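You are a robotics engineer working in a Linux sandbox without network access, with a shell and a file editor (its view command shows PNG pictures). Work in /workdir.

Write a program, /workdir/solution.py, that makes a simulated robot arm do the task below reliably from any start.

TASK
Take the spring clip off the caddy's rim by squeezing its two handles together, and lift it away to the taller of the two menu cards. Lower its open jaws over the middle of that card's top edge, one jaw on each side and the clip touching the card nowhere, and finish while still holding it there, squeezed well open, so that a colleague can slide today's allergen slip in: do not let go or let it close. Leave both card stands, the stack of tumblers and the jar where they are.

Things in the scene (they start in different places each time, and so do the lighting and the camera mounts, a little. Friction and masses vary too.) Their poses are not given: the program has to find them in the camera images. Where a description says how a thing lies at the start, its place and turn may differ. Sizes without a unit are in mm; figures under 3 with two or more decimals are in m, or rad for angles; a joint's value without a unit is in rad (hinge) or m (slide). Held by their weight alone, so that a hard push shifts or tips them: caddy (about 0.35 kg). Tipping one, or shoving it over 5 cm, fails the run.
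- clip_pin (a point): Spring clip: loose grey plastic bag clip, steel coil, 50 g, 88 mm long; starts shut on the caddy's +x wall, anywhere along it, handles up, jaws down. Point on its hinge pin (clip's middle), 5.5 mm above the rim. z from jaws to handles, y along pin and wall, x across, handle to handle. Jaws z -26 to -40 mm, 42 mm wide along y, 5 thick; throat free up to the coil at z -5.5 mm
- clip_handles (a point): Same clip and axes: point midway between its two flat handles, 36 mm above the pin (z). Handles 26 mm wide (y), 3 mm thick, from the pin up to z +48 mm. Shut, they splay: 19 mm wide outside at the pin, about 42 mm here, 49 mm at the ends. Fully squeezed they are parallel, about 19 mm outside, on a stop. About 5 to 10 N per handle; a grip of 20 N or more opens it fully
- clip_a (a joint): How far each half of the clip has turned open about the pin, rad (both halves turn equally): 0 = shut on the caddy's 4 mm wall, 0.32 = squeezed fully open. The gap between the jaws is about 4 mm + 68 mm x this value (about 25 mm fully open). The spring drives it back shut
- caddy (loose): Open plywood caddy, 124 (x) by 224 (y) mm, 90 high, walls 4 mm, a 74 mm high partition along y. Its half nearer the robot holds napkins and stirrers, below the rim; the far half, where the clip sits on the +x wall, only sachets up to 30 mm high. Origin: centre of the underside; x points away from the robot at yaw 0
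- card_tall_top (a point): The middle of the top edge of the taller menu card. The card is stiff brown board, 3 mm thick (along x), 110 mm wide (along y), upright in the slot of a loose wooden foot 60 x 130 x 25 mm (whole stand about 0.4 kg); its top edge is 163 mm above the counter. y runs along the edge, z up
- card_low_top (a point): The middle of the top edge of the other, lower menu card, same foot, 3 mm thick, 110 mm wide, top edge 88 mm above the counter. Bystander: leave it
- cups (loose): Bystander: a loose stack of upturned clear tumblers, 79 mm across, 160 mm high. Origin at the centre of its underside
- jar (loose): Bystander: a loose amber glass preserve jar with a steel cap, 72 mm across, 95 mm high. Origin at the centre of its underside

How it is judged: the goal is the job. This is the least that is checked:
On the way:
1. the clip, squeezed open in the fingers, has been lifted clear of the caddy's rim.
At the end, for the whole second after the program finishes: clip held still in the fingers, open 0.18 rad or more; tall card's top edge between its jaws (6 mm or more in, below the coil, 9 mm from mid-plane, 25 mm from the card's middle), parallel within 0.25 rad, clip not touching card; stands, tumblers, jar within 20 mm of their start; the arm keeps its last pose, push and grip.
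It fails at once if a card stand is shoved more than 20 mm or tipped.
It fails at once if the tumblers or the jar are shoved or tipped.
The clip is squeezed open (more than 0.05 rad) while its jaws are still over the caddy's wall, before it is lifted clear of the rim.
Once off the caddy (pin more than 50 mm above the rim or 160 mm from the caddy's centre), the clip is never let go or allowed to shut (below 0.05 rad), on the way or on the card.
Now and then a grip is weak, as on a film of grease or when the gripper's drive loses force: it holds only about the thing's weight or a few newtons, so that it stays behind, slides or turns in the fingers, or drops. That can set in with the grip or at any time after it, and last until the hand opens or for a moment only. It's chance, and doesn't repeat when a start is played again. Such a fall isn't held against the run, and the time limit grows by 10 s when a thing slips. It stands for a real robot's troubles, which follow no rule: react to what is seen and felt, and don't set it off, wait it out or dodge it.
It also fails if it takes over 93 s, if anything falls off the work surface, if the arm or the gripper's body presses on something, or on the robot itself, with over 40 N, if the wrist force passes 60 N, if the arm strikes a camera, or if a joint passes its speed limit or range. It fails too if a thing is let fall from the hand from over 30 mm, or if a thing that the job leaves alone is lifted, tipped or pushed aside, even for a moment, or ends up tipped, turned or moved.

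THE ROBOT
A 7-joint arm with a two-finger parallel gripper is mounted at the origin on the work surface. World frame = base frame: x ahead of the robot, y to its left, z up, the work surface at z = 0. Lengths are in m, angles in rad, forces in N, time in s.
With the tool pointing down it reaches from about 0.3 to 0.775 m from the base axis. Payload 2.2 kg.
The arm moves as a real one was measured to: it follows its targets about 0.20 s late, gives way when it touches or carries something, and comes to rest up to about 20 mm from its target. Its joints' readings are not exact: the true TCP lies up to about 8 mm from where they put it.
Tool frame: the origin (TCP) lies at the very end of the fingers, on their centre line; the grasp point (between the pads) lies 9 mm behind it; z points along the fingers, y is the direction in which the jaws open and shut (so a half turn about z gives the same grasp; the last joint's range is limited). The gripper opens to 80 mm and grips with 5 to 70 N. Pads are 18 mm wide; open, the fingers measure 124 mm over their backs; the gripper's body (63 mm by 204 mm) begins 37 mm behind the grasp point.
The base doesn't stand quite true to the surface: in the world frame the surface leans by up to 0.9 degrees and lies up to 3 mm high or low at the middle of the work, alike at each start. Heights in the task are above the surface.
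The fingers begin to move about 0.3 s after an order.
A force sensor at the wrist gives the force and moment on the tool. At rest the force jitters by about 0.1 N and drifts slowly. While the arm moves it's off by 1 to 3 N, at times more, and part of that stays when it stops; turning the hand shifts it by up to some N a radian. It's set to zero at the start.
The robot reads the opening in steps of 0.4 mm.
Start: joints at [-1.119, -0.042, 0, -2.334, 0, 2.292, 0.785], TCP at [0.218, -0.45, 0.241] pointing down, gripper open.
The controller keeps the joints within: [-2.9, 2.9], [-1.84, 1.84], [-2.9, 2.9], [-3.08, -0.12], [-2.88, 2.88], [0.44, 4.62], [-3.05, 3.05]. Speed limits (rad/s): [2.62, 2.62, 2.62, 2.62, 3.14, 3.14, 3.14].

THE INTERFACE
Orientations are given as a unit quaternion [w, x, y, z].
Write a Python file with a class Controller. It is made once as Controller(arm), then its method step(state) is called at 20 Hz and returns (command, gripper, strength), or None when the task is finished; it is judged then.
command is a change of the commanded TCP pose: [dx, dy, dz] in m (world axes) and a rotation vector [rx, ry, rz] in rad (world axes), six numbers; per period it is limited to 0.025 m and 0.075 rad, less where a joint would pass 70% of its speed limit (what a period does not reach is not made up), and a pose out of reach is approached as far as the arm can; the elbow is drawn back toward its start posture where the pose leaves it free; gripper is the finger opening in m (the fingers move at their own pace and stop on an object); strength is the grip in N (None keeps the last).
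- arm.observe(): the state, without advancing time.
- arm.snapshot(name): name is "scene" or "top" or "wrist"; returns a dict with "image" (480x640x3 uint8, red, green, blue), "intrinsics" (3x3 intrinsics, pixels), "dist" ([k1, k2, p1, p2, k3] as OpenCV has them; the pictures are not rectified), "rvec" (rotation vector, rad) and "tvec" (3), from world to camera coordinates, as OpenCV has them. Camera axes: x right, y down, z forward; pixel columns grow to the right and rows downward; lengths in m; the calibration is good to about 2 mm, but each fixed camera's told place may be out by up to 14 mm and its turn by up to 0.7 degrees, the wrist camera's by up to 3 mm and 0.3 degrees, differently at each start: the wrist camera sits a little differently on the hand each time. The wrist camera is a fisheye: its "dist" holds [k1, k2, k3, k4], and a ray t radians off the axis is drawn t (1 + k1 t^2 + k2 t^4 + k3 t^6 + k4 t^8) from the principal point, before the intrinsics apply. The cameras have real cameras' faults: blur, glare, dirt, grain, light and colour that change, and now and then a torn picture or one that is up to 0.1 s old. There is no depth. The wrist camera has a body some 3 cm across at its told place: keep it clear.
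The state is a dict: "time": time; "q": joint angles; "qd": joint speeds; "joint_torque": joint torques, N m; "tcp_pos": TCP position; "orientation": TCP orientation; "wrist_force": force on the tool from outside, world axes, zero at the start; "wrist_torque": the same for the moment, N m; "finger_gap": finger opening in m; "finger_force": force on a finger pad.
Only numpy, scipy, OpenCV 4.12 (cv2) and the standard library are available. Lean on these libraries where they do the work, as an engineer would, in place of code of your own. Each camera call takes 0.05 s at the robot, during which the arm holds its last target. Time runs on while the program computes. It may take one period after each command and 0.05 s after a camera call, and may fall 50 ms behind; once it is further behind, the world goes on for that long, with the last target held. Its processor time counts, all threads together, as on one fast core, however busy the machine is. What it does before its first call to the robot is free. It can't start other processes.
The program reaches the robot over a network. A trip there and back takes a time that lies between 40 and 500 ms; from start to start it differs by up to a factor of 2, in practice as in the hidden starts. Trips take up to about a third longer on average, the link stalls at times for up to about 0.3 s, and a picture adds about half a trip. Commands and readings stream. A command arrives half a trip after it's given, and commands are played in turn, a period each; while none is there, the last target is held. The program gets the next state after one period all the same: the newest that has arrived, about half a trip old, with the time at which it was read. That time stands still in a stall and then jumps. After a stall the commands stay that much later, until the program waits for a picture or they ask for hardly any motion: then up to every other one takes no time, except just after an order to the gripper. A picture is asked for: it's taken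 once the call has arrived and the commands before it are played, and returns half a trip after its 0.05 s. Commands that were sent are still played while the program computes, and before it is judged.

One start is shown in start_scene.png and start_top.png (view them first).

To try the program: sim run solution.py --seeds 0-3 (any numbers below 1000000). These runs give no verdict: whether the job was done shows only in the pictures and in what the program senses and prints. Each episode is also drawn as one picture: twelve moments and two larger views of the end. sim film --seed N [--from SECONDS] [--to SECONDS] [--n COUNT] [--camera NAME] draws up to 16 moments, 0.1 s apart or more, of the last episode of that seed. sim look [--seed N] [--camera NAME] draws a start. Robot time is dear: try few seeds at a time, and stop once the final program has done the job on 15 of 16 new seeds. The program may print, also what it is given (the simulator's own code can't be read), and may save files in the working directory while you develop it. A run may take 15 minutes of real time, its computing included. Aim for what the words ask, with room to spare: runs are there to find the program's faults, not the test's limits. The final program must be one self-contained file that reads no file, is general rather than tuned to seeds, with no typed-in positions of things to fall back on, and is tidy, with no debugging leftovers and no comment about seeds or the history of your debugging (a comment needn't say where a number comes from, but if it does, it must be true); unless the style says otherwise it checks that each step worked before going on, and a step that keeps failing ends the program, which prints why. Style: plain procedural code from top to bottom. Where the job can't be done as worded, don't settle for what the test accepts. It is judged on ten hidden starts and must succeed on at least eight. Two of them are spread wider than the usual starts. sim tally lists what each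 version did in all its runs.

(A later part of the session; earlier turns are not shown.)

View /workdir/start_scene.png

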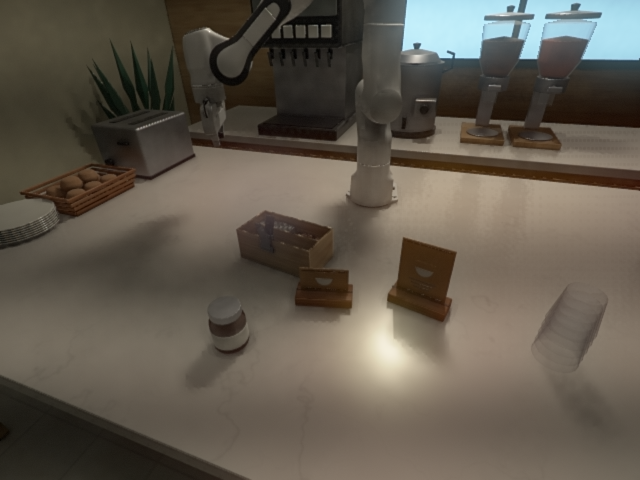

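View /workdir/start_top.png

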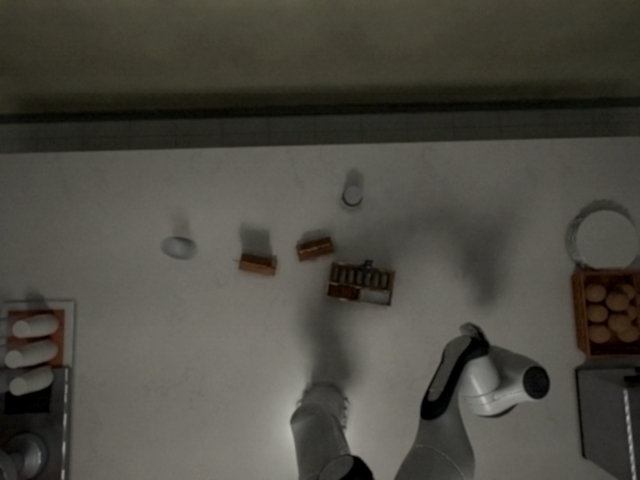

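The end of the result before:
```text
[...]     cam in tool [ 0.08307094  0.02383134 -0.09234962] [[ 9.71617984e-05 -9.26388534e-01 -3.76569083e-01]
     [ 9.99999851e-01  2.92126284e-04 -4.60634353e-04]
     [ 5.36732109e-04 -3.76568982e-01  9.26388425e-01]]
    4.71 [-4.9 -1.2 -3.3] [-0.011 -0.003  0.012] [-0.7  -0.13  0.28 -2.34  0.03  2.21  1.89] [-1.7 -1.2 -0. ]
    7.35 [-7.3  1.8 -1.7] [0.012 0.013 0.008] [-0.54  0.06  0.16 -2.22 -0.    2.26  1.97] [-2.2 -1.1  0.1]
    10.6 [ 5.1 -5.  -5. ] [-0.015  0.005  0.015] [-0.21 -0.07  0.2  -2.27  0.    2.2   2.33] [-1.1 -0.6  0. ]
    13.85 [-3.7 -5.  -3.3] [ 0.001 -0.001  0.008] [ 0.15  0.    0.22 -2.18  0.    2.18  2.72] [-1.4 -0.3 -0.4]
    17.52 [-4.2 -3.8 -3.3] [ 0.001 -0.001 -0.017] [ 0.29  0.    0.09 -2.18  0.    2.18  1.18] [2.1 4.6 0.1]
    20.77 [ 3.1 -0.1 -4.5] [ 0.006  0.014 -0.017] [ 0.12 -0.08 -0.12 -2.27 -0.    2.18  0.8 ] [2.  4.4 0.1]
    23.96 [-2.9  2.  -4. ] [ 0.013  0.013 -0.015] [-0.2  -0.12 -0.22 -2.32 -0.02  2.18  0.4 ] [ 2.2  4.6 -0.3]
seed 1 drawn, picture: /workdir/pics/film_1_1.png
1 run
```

```bash
cd /workdir; python3 -c "
import cv2,numpy as np,pickle,glob
from scipy.spatial.transform import Rotation as R
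log,sn=pickle.load(open(glob.glob('dev/data/p1*')[0],'rb'))
w=[d['image'][:,:,::-1] for n,d,s in sn if n=='wrist'][1:]+[sn[-1][1]['image'][:,:,::-1]]*2
cv2.imwrite('t.png',np.vstack([np.hstack(w[i:i+3]) for i in (0,3,6)]))
for n,d,s in sn:
  if n=='wrist':
    q=s['orientation'];r=R.from_quat([*q[1:],q[0]]);Rm=R.from_rotvec(np.ravel(d['rvec']));C=-Rm.inv().apply(np.ravel(d['tvec']))
    print(r.inv().apply(C-s['tcp_pos'])*1e3,(r.inv()*Rm.inv()).as_rotvec())
for s,p in log[55:135:2]: print(round(s['time'],2),np.round(s['tcp_pos']*1e3,1),np.round(p*1e3,1))
"
```

View /workdir/t.png

```text
[ 83.07011695  23.84038266 -92.33868444] [-0.30249436 -0.30329381  1.54931009]
[ 83.19955847  23.84442144 -92.56099986] [-0.30169767 -0.30121553  1.54913975]
[ 83.09785601  23.85228212 -92.32818973] [-0.30259283 -0.30375938  1.54927549]
[ 83.18046216  23.77460547 -92.38019671] [-0.30196763 -0.30259868  1.54914597]
[ 83.13029399  23.81519142 -92.3494216 ] [-0.30249456 -0.30335616  1.54940446]
[ 83.08095984  23.85717151 -92.35349427] [-0.30245215 -0.30330869  1.54932265]
[ 83.07506212  23.77898536 -92.31452874] [-0.30219359 -0.30365996  1.54933807]
[ 83.105935    23.7666908  -92.21902745] [-0.30127304 -0.30409824  1.54943105]
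4.44 [ 445.2 -200.2  277.1] [ 450. -200.  280.]
4.54 [ 445.2 -200.7  276.8] [ 450. -200.  280.]
4.66 [ 445.1 -201.2  276.7] [ 450. -200.  280.]
5.47 [ 445.7 -199.9  276.9] [ 450.4 -200.   279.7]
5.57 [ 445.7 -199.9  276.8] [ 453.  -200.   277.6]
5.66 [ 445.7 -200.   276.8] [ 457.8 -200.   273.8]
5.75 [ 445.7 -200.   276.8] [ 464.1 -200.   268.7]
5.87 [ 445.7 -200.   276.8] [ 471.3 -200.   263. ]
5.93 [ 445.7 -200.   276.8] [ 478.7 -200.   257. ]
6.06 [ 446.1 -199.7  276.5] [ 485.9 -200.   251.3]
6.15 [ 447.4 -199.   275.4] [ 492.2 -200.   246.2]
6.25 [ 450.1 -198.   273.2] [ 497.  -200.   242.4]
6.37 [ 455.  -196.9  268.8] [ 499.6 -200.   240.3]
6.45 [ 460.1 -196.5  264.7] [ 500. -200.  240.]
6.57 [ 467.4 -196.2  258.2] [ 500. -200.  240.]
6.66 [ 473.  -196.4  253.3] [ 500. -200.  240.]
6.76 [ 479.1 -196.6  248.3] [ 500. -200.  240.]
6.85 [ 484.1 -196.7  244.1] [ 500. -200.  240.]
6.94 [ 488.1 -196.8  240.7] [ 500. -200.  240.]
7.03 [ 490.5 -197.1  238.6] [ 500. -200.  240.]
7.17 [ 492.1 -197.7  237.7] [ 500. -200.  240.]
7.27 [ 492.5 -198.1  238.1] [ 500. -200.  240.]
7.35 [ 492.7 -198.2  238.3] [ 500. -200.  240.]
8.14 [ 492.8 -198.3  238.3] [ 500.  -199.3  240.1]
8.24 [ 492.8 -198.3  238.3] [ 500.  -194.4  241.1]
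8.34 [ 492.8 -198.3  238.3] [ 500.  -185.2  243. ]
8.45 [ 492.8 -198.3  238.3] [ 500.  -172.4  245.5]
8.55 [ 492.8 -198.4  238.3] [ 500.  -156.8  248.6]
8.65 [ 492.8 -198.3  238.3] [ 500.  -139.1  252.2]
8.75 [ 493.1 -197.5  238.3] [ 500.  -119.9  256. ]
8.86 [ 494.6 -193.7  238.3] [ 500. -100.  260.]
8.93 [ 496.5 -188.8  238.3] [500.  -80.1 264. ]
9.04 [ 499.9 -179.9  238.7] [500.  -60.9 267.8]
9.16 [ 504.  -166.4  240.8] [500.  -43.2 271.4]
9.26 [ 506.8 -150.4  243.6] [500.  -27.6 274.5]
9.36 [ 508.3 -131.2  247.3] [500.  -14.8 277. ]
9.46 [ 508.7 -110.7  251.7] [500.   -5.6 278.9]
9.55 [508.6 -91.9 256. ] [500.   -0.7 279.9]
9.64 [508.2 -73.7 260.1] [500.   0. 280.]
9.76 [507.4 -52.5 264.9] [500.   0. 280.]
```

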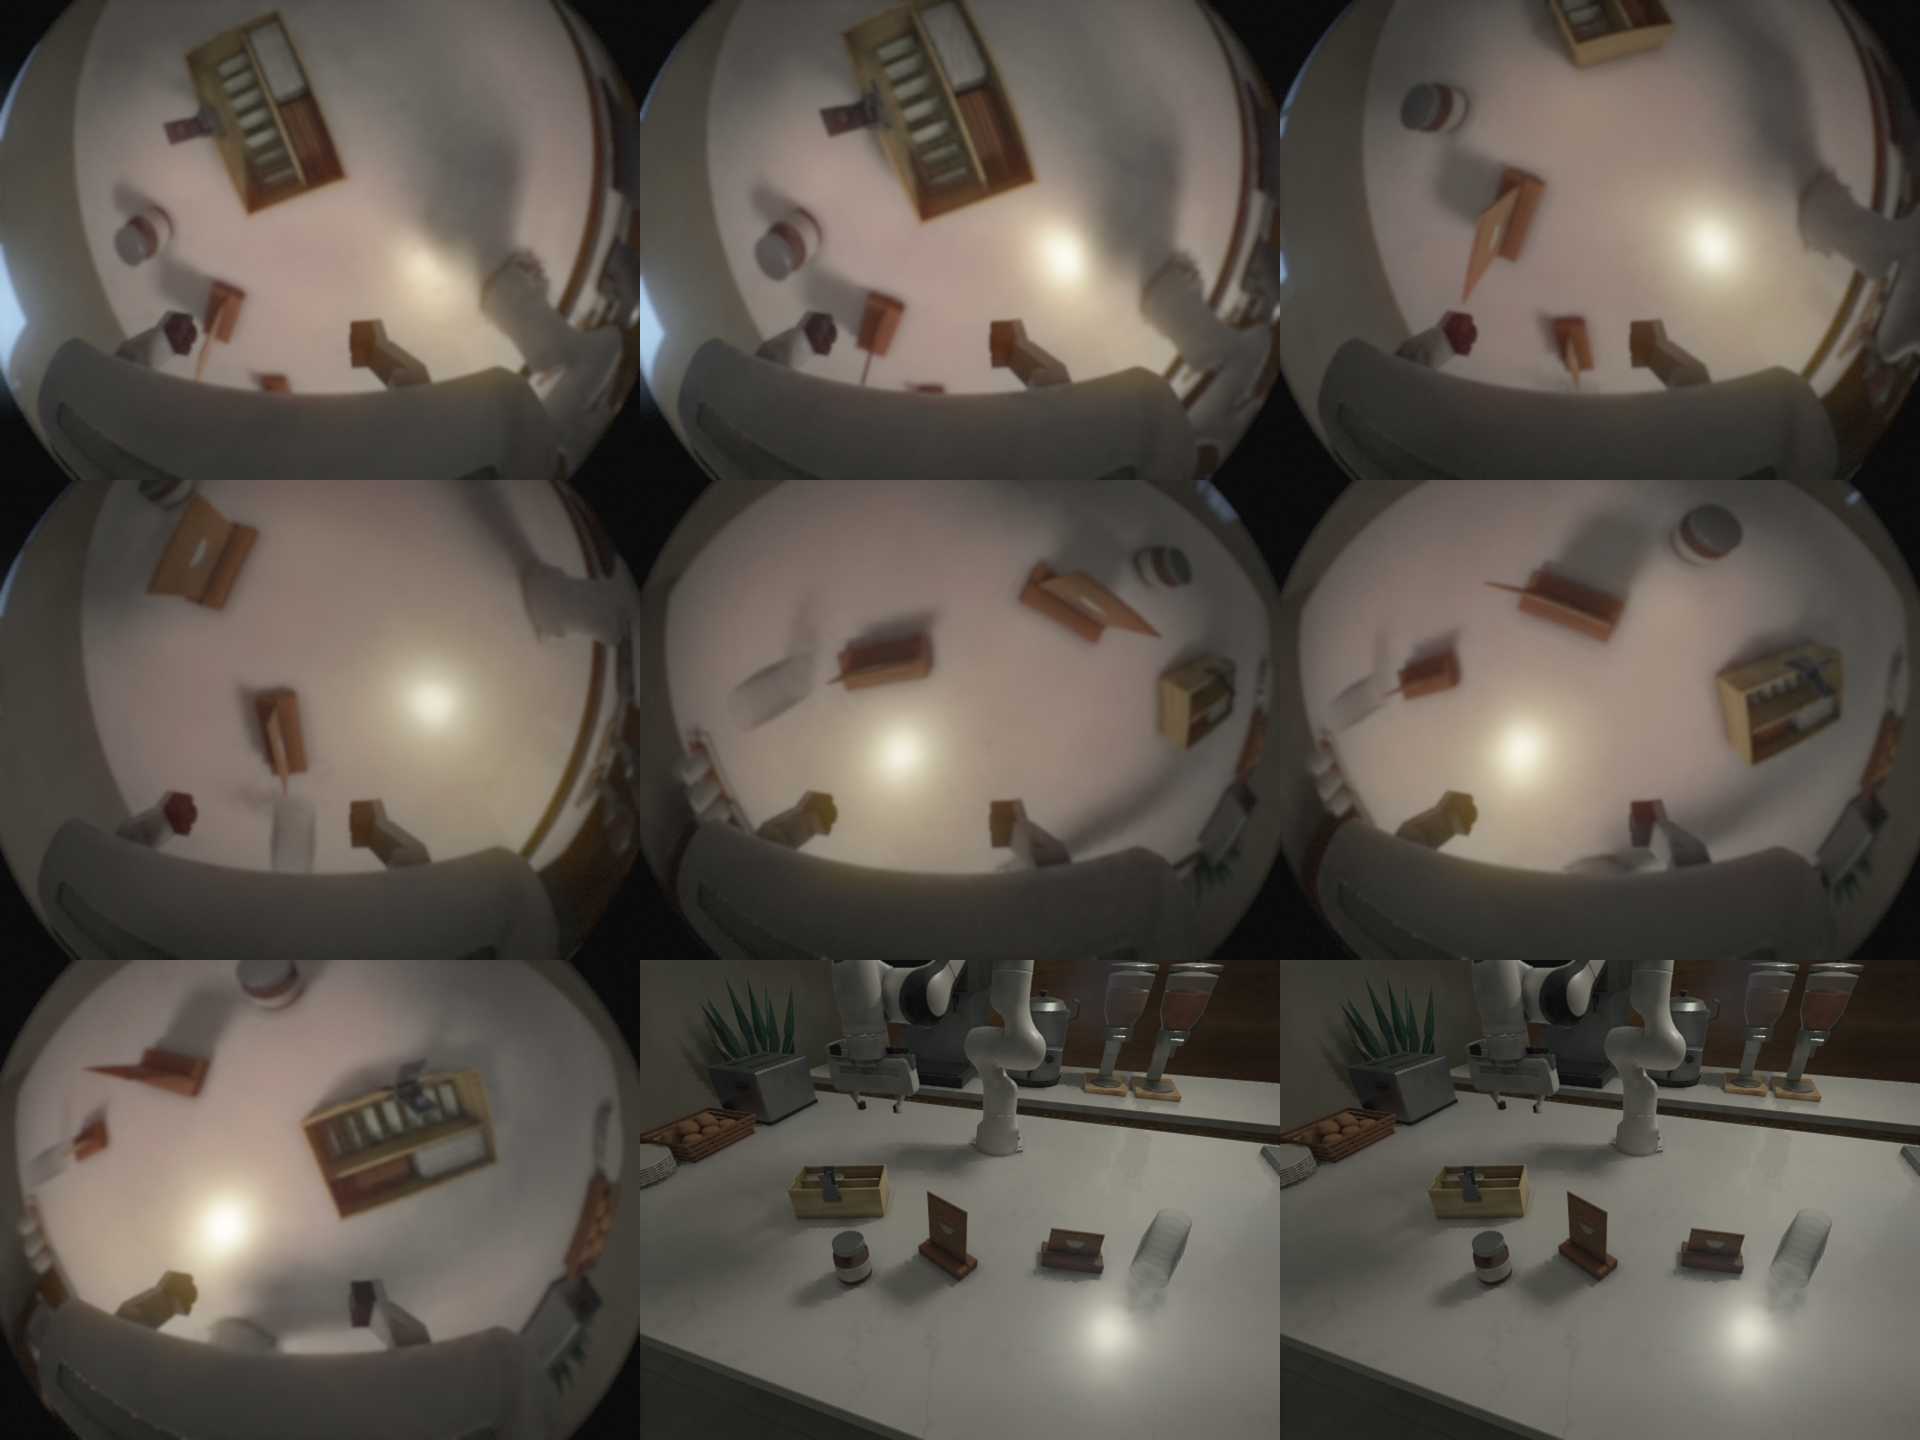

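```bash
cd /workdir; cat > dev/probe2.py <<'E'
import pickle, glob
class Controller:
    def __init__(s,arm): s.arm=arm
    def step(s,st):
        d={n:s.arm.snapshot(n) for n in('top','scene','wrist')}; d['state']=s.arm.observe()
        k=len(glob.glob('/workdir/dev/data/p2_*'))
        import hashlib; h=hashlib.md5(d['top']['image'].tobytes()).hexdigest()[:6]
        pickle.dump(d,open(f'/workdir/dev/data/p2_{h}.pkl','wb')); print(h)
E
sim run dev/probe2.py --seeds 2-13 | grep -v -e peaks -e printed -e drawn; ls dev/data
```

```text
seed 2: ran (3.02 s)
    98687f
seed 3: ran (3.83 s)
    66e07e
seed 4: ran (3.11 s)
    9d20b8
seed 5: ran (3.44 s)
    89c2b8
seed 6: ran (3.84 s)
    b79b58
seed 7: ran (3.5 s)
    2c7eee
seed 8: ran (3.2 s)
    d36417
seed 9: ran (3.43 s)
    87a675
seed 10: ran (3.37 s)
    a42148
seed 11: ran (3.88 s)
    7b181d
seed 12: ran (3.5 s)
    73835c
seed 13: ran (3.78 s)
    f2155c
12 run
p1_2157045.pkl
p2_2c7eee.pkl
p2_66e07e.pkl
p2_73835c.pkl
p2_7b181d.pkl
p2_87a675.pkl
p2_89c2b8.pkl
p2_98687f.pkl
p2_9d20b8.pkl
p2_a42148.pkl
p2_b79b58.pkl
p2_d36417.pkl
p2_f2155c.pkl
```

```bash
cd /workdir/dev; i=2; for h in 98687f 66e07e 9d20b8 89c2b8 b79b58 2c7eee d36417 87a675 a42148 7b181d 73835c f2155c; do mv data/p2_$h.pkl data/s$i.pkl; i=$((i+1)); done
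cat > a1.py <<'E'
import cv2,numpy as np,pickle,glob
from scipy.spatial.transform import Rotation as R
log,sn=pickle.load(open(glob.glob('data/p1*')[0],'rb'))
pickle.dump({**{n:d for n,d,s in sn[:3]},'state':sn[2][2]},open('data/s1.pkl','wb'))
out=[];out2=[];out3=[]
for k in range(1,14):
    D=pickle.load(open(f'data/s{k}.pkl','rb'))
    s=D['state'];d=D['wrist']
    q=s['orientation'];r=R.from_quat([*q[1:],q[0]]);Rm=R.from_rotvec(np.ravel(d['rvec']));C=-Rm.inv().apply(np.ravel(d['tvec']))
    print(k,np.round(r.inv().apply(C-s['tcp_pos'])*1e3,1),np.round((r.inv()*Rm.inv()).as_rotvec(),3),d['intrinsics'][[0,1,0,1],[0,1,2,2]].round(1),d['dist'],D['top']['dist'],round(s['time'],2))
    out3.append(d['image'][280:420,100:460,::-1])
    for n,o in(('top',out),('scene',out2)):
        d=D[n]
        x,y=np.meshgrid(np.arange(.85,.2,-.003),np.arange(.6,-.55,-.003),indexing='ij')
        P=np.stack([x,y,0*x+.02],-1).reshape(-1,3)
        uv=cv2.projectPoints(P,d['rvec'],d['tvec'],d['intrinsics'],d['dist'])[0].reshape(*x.shape,2).astype('f')
        im=cv2.remap(d['image'],uv,None,cv2.INTER_LINEAR)
        L=np.log(cv2.GaussianBlur(im,(0,0),1).astype('f')+6)
        bg=np.log(cv2.medianBlur(im,101).astype('f')+6)
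        w=(L-bg);w=w[...,0]-w[...,2]
        o.append(np.vstack([im[...,::-1],cv2.cvtColor(np.clip(w*300+40,0,255).astype('uint8'),cv2.COLOR_GRAY2BGR)]))
for o,f in((out,'t'),(out2,'s'),(out3,'w')):
    o+= [o[0]*0]*2
    cv2.imwrite(f'../{f}.png',np.vstack([np.hstack(o[i:i+5]) for i in(0,5,10)]))
E
python3 a1.py
```

View /workdir/t.png

View /workdir/s.png

View /workdir/w.png

```text
1 [ 83.1  23.8 -92.3] [-0.302 -0.303  1.549] [255.4 256.3 319.5 239.5] [-0.0314 -0.0143  0.      0.    ] [0. 0. 0. 0. 0.] 1.71
2 [ 83.1  23.8 -92.3] [-0.302 -0.303  1.549] [255.4 256.3 319.5 239.5] [-0.0314 -0.0143  0.      0.    ] [0. 0. 0. 0. 0.] 1.53
3 [ 83.1  23.8 -92.3] [-0.303 -0.303  1.549] [255.4 256.3 319.5 239.5] [-0.0314 -0.0143  0.      0.    ] [0. 0. 0. 0. 0.] 2.28
4 [ 83.1  23.8 -92.4] [-0.302 -0.303  1.549] [255.4 256.3 319.5 239.5] [-0.0314 -0.0143  0.      0.    ] [0. 0. 0. 0. 0.] 1.63
5 [ 83.1  23.8 -92.3] [-0.303 -0.303  1.549] [255.4 256.3 319.5 239.5] [-0.0314 -0.0143  0.      0.    ] [0. 0. 0. 0. 0.] 1.9
6 [ 83.1  23.8 -92.3] [-0.302 -0.303  1.549] [255.4 256.3 319.5 239.5] [-0.0314 -0.0143  0.      0.    ] [0. 0. 0. 0. 0.] 2.29
7 [ 83.1  23.8 -92.3] [-0.302 -0.303  1.549] [255.4 256.3 319.5 239.5] [-0.0314 -0.0143  0.      0.    ] [0. 0. 0. 0. 0.] 1.96
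8 [ 83.1  23.8 -92.3] [-0.303 -0.303  1.549] [255.4 256.3 319.5 239.5] [-0.0314 -0.0143  0.      0.    ] [0. 0. 0. 0. 0.] 1.69
9 [ 83.1  23.8 -92.3] [-0.302 -0.303  1.549] [255.4 256.3 319.5 239.5] [-0.0314 -0.0143  0.      0.    ] [0. 0. 0. 0. 0.] 1.85
10 [ 83.1  23.8 -92.3] [-0.303 -0.303  1.549] [255.4 256.3 319.5 239.5] [-0.0314 -0.0143  0.      0.    ] [0. 0. 0. 0. 0.] 1.88
11 [ 83.1  23.8 -92.3] [-0.302 -0.303  1.549] [255.4 256.3 319.5 239.5] [-0.0314 -0.0143  0.      0.    ] [0. 0. 0. 0. 0.] 2.27
12 [ 83.1  23.8 -92.3] [-0.303 -0.303  1.549] [255.4 256.3 319.5 239.5] [-0.0314 -0.0143  0.      0.    ] [0. 0. 0. 0. 0.] 1.98
13 [ 83.1  23.8 -92.3] [-0.303 -0.303  1.549] [255.4 256.3 319.5 239.5] [-0.0314 -0.0143  0.      0.    ] [0. 0. 0. 0. 0.] 2.22
```

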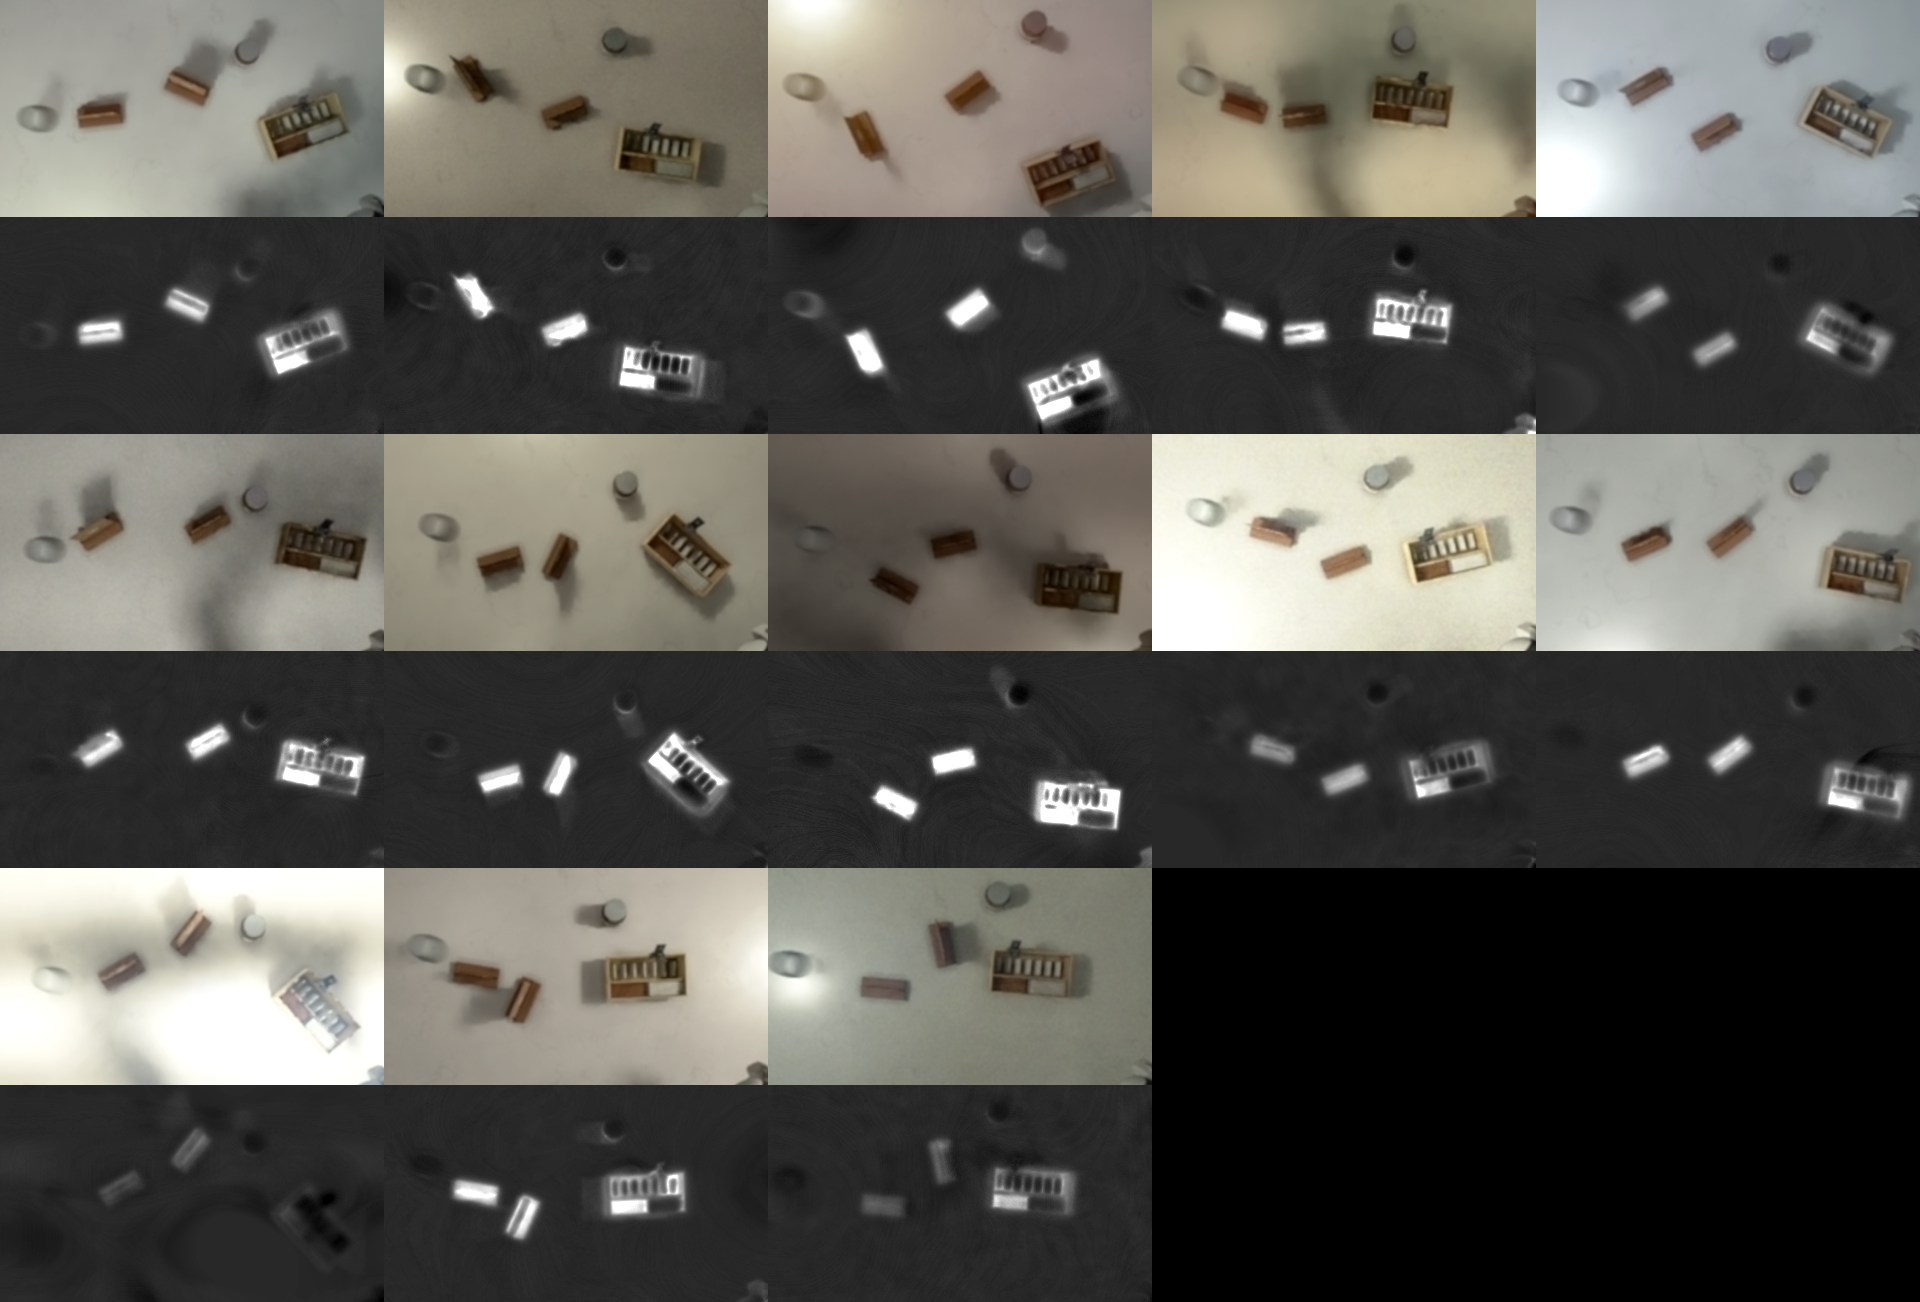

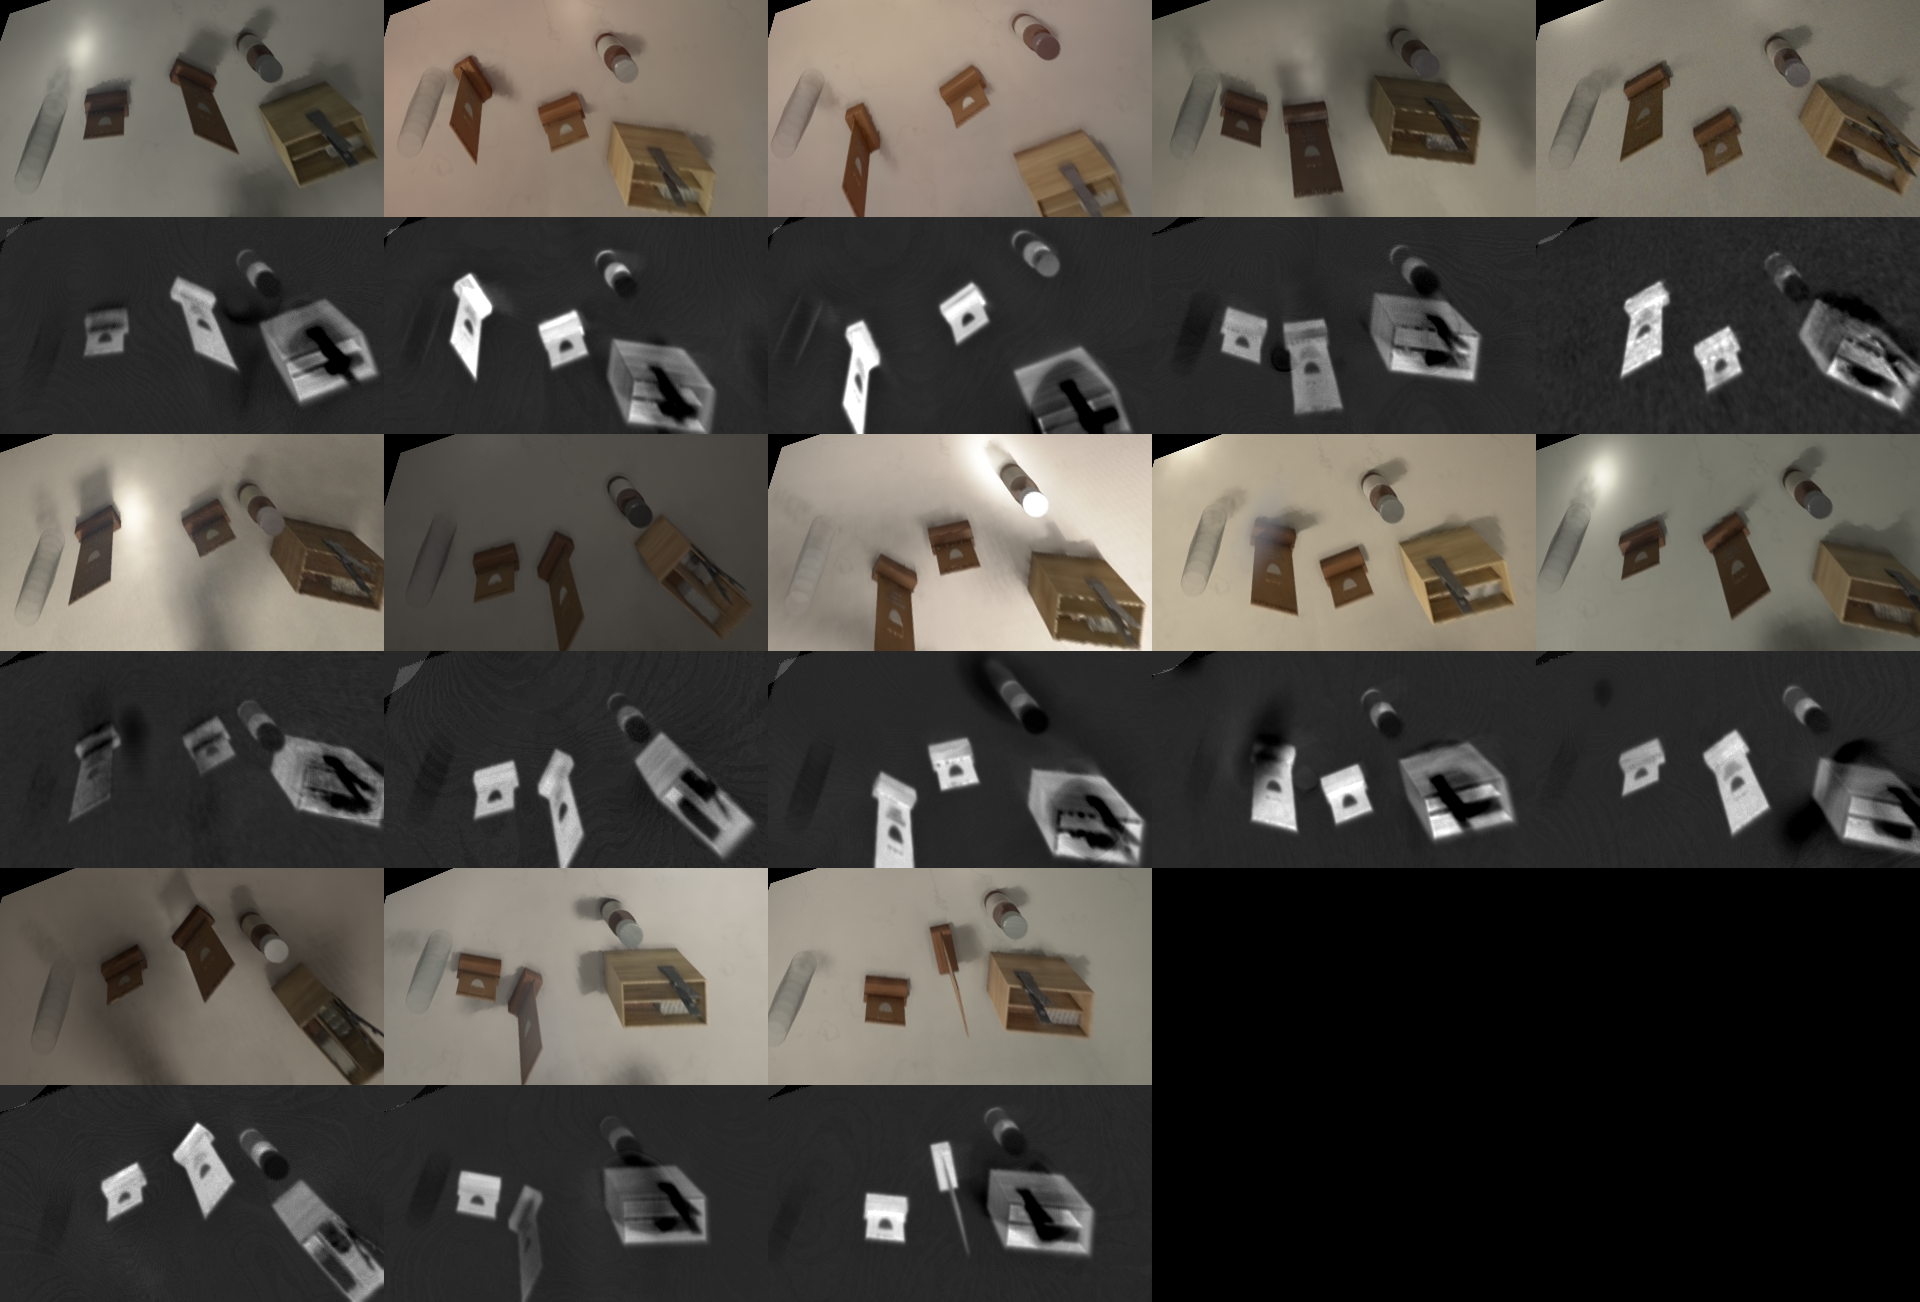

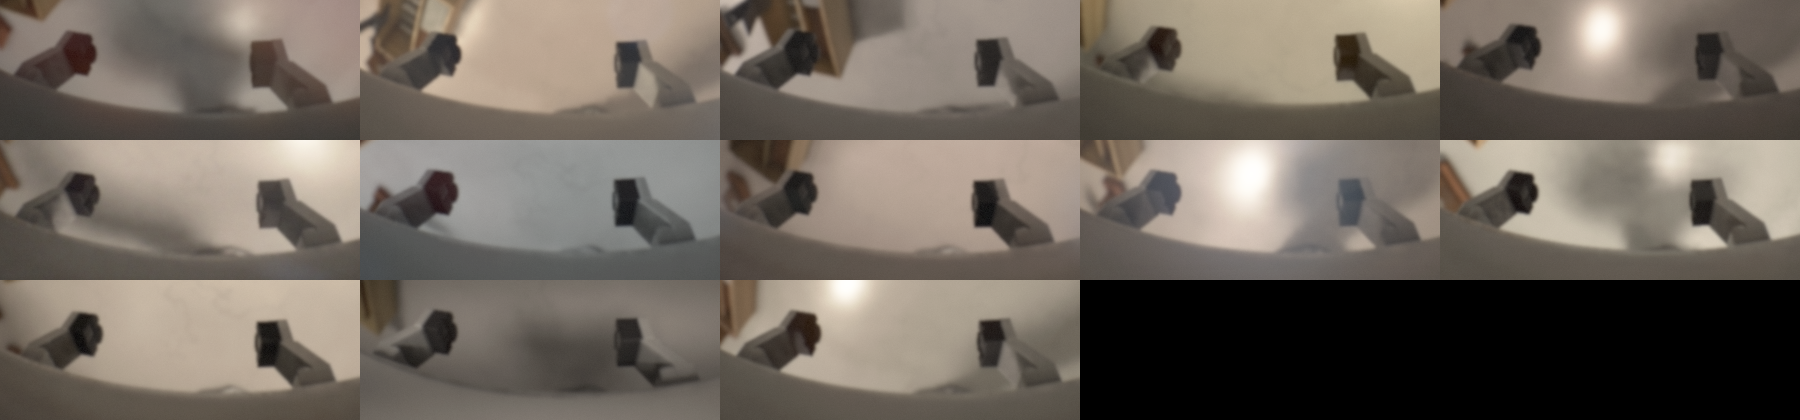

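```bash
cd /workdir/dev; cat > vis.py <<'E'
from collections import namedtuple
import cv2
import numpy as np
from scipy import ndimage
from scipy.optimize import least_squares
from scipy.spatial.transform import Rotation

cv2.setNumThreads(1)
CADDY = np.array([0.124, 0.224, 0.090]); WALL=0.004
FOOT = np.array([0.060, 0.130, 0.025])
CARD_WIDTH, CARD_THICK = 0.110, 0.003
TALL, LOW = 0.163, 0.088
View = namedtuple("View", "light warmth matrix dist rot centre")

def make_view(shot):
    image = shot["image"]
    light = np.log(cv2.GaussianBlur(image.astype(np.float32), (0, 0), 1.0) + 8)
    small = cv2.medianBlur(cv2.resize(image, None, fx=.25, fy=.25, interpolation=cv2.INTER_AREA), 41)
    tint = light - np.log(cv2.resize(small, image.shape[1::-1]).astype(np.float32) + 8)
    rot = Rotation.from_rotvec(np.ravel(shot["rvec"])).as_matrix()
    return View(light, tint[..., 0] - tint[..., 2], np.array(shot["intrinsics"], float), np.array(shot["dist"], float).ravel(), rot, -rot.T @ np.ravel(shot["tvec"]))

def project(view, points):
    rays = ((points - view.centre) @ view.rot.T).reshape(-1, 1, 3)
    lens = cv2.fisheye if len(view.dist) == 4 else cv2
    return lens.projectPoints(rays, np.zeros(3), np.zeros(3), view.matrix, view.dist)[0].reshape(-1, 2)

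def plan_maps(view, corner, cell, shape, z):
    to_ray = view.rot @ np.column_stack([[0, cell, 0], [cell, 0, 0], np.r_[corner, z] - view.centre])
    lens = cv2.fisheye if len(view.dist) == 4 else cv2
    u, v = lens.initUndistortRectifyMap(view.matrix, view.dist, np.linalg.inv(to_ray), np.eye(3), shape[::-1], cv2.CV_32FC1)
    light = cv2.remap(view.light, u, v, cv2.INTER_LINEAR, borderMode=cv2.BORDER_REPLICATE)
    gx, gy = (cv2.Sobel(light, cv2.CV_32F, *d, scale=1 / 8) for d in ((0, 1), (1, 0)))
    xx, yy, xy = ((a * b).mean(2) for a, b in ((gx, gx), (gy, gy), (gx, gy)))
    norm = xx + yy + 0.04 ** 2
    return (xx - yy) / norm, 2 * xy / norm, np.tanh(cv2.remap(view.warmth, u, v, cv2.INTER_LINEAR) / 0.25)

def rectangle(size, z, n):
    marks = []
    for s in (-0.5, 0.5):
        marks += [(s * size[0], t * size[1], z, 1) for t in np.linspace(-.45, .45, n)]
        marks += [(t * size[0], s * size[1], z, -1) for t in np.linspace(-.4, .4, n // 2)]
    return marks

def caddy_marks():
    edges = rectangle(CADDY, CADDY[2], 12)
    return edges, [(x * .93, y * .96, z) for x, y, z, _ in edges] + [(x, y, FOOT[2]) for x in (-.04, .04) for y in (-.09, .09)]

def stand_marks(height):
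    edges = rectangle(FOOT, FOOT[2], 8) + [(0, y, height, 1) for y in np.linspace(-.05, .05, 12)]
    wood = [(x, y, FOOT[2]) for x in (-.02, .02) for y in np.linspace(-.055, .055, 4)]
    wood += [(0, y, z) for y in np.linspace(-.045, .045, 4) for z in (height - .015, height - .045)]
    return edges, wood

def score_poses(view, marks, corner, cell, shape, yaws):
    edges, wood = marks
    pad = int(0.13 / cell) + 1
    wide = (shape[0] + 2 * pad, shape[1] + 2 * pad)
    maps = {z: plan_maps(view, corner - pad * cell, cell, wide, z) for z in {m[2] for m in edges + wood}}
    scores = np.zeros((len(yaws), *shape), np.float32)
    for score, yaw in zip(scores, yaws):
        c, s = np.cos(yaw), np.sin(yaw)
        def window(image, x, y):
            i, j = pad + round((c * x - s * y) / cell), pad + round((s * x + c * y) / cell)
            return image[i:i + shape[0], j:j + shape[1]]
        along = {z: maps[z][0] * np.float32(np.cos(2 * yaw)) + maps[z][1] * np.float32(np.sin(2 * yaw)) for z in {m[2] for m in edges}}
        score += sum(sign * window(along[z], x, y) for x, y, z, sign in edges) / len(edges)
        score += 0.5 * sum(window(maps[z][2], x, y) for x, y, z in wood) / len(wood)
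    return scores

def survey(views):
    corner, cell, shape = np.array([0.2, -0.6]), 0.005, (130, 240)
    yaws = np.linspace(-np.pi / 2, np.pi / 2, 36, endpoint=False)
    x, y = corner[:, None, None] + cell * np.indices(shape)
    free = np.hypot(x, y) < 0.85
    out=[]
    vols=[]
    for marks in (caddy_marks(), stand_marks(TALL), stand_marks(LOW)):
        each = [score_poses(v, marks, corner, cell, shape, yaws) for v in views]
        vols.append((each, sum(ndimage.maximum_filter(s, (3, 9, 9), mode=("wrap","nearest","nearest")) for s in each)/len(each)))
    for (each,total),rad in zip(vols,(.14,.08,.08)):
        total=total*free
        k,i,j=np.unravel_index(total.argmax(),total.shape)
        near=np.hypot(x-x[i,j],y-y[i,j])
        ps=[]
        for s in each:
            s=s*(near<.035)*(np.cos(2*(yaws-yaws[k]))>.96)[:,None,None]
            a,b,c=np.unravel_index(s.argmax(),s.shape); ps.append((x[b,c],y[b,c],yaws[a],s.max()))
        free=free&(near>rad)
        out.append((np.array(ps),total.max(),(total*free).max()))
    return out
E
cat > a2.py <<'E'
from vis import *
import pickle,time
np.set_printoptions(precision=3,suppress=True,linewidth=200)
for k in range(1,14):
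    D=pickle.load(open(f'data/s{k}.pkl','rb'))
    t=time.process_time();r=survey([make_view(D[n]) for n in('top','scene')]);print(k,round(time.process_time()-t,2))
    for p,a,b in r: print('   ',p[0],p[1],'%.2f %.2f'%(a,b))
E
python3 a2.py
```

```text
1 0.86
    [ 0.475 -0.295  0.349  0.966] [ 0.5   -0.31   0.349  1.002] 0.98 0.55
    [ 0.585  0.035 -0.436  1.239] [ 0.615  0.03  -0.436  1.047] 1.14 0.79
    [0.51  0.295 0.087 1.229] [0.535 0.285 0.087 0.825] 1.03 0.70
2 0.8
    [ 0.395 -0.21  -0.175  0.991] [ 0.395 -0.2   -0.175  0.929] 0.96 0.53
    [ 0.61   0.325 -0.96   1.176] [ 0.61   0.34  -1.047  1.149] 1.16 0.96
    [0.515 0.055 0.349 1.281] [0.51  0.065 0.349 1.106] 1.19 0.82
3 0.75
    [ 0.34  -0.29   0.349  1.063] [ 0.34  -0.275  0.349  0.971] 1.02 0.60
    [ 0.445  0.31  -1.134  1.285] [ 0.46   0.32  -1.134  1.112] 1.20 0.98
    [0.575 0.005 0.611 1.284] [0.58  0.01  0.698 1.022] 1.15 0.87
4 0.75
    [ 0.54  -0.17  -0.175  1.035] [ 0.535 -0.185 -0.087  1.141] 1.09 0.68
    [0.505 0.14  0.087 1.097] [0.49  0.14  0.087 1.004] 1.05 0.87
    [ 0.525  0.32  -0.349  1.248] [ 0.52   0.325 -0.349  1.044] 1.15 0.79
5 0.78
    [ 0.485 -0.315 -0.524  0.962] [ 0.48  -0.33  -0.436  1.036] 1.00 0.56
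    [0.595 0.265 0.524 1.132] [0.595 0.265 0.524 1.105] 1.12 0.86
    [0.455 0.06  0.524 1.094] [0.455 0.055 0.524 1.156] 1.12 0.84
6 0.76
    [ 0.5   -0.35  -0.262  1.075] [ 0.505 -0.355 -0.262  1.09 ] 1.08 0.61
    [ 0.575 -0.02   0.524  1.205] [ 0.545 -0.035  0.524  0.523] 0.86 0.82
    [ 0.52  -0.26   1.134  0.836] [ 0.535 -0.25   1.134  0.703] 0.77 0.76
7 0.77
    [ 0.48  -0.29  -0.698  1.218] [ 0.47  -0.29  -0.785  0.99 ] 1.10 0.63
    [0.48  0.075 1.134 1.278] [0.475 0.085 1.134 1.055] 1.17 0.93
    [0.47  0.245 0.349 1.262] [0.465 0.265 0.349 1.068] 1.16 0.79
8 0.77
    [ 0.395 -0.315 -0.087  1.199] [ 0.41  -0.305 -0.087  1.039] 1.12 0.60
    [ 0.395  0.22  -0.436  1.238] [ 0.425  0.225 -0.436  1.094] 1.17 0.89
    [0.525 0.045 0.175 1.195] [0.54  0.05  0.175 1.023] 1.11 0.79
9 0.8
    [ 0.49  -0.275  0.262  0.949] [ 0.475 -0.27   0.262  1.098] 1.02 0.56
    [0.47  0.025 0.436 0.972] [0.475 0.035 0.349 0.694] 0.83 0.81
    [ 0.46  -0.175 -1.396  0.677] [ 0.45  -0.17  -1.396  0.709] 0.67 0.66
10 0.78
    [ 0.435 -0.375 -0.262  0.991] [ 0.435 -0.37  -0.175  0.968] 0.98 0.58
    [0.54  0.02  0.611 1.074] [0.545 0.03  0.611 1.095] 1.08 0.87
    [0.525 0.27  0.436 1.172] [0.53  0.28  0.436 1.041] 1.11 0.83
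11 0.8
    [ 0.42  -0.335 -0.873  0.538] [ 0.43  -0.345 -0.873  1.106] 0.82 0.54
    [0.655 0.03  0.96  0.979] [0.665 0.02  0.873 1.149] 1.06 0.77
    [0.545 0.235 0.524 0.856] [0.555 0.225 0.436 1.085] 0.97 0.64
12 0.77
    [ 0.515 -0.17   0.087  1.047] [ 0.535 -0.175  0.087  1.015] 1.03 0.60
    [0.455 0.185 1.134 1.271] [0.485 0.175 1.222 0.869] 1.07 0.92
    [ 0.53   0.325 -0.175  1.253] [ 0.545  0.315 -0.175  1.033] 1.14 0.67
13 0.76
    [ 0.53  -0.18  -0.087  1.007] [ 0.51  -0.18  -0.087  1.125] 1.07 0.53
    [ 0.62   0.075 -1.396  0.921] [ 0.605  0.07  -1.396  1.17 ] 1.05 0.72
    [ 0.485  0.245 -0.087  0.778] [ 0.48   0.245 -0.087  1.157] 0.97 0.75
```

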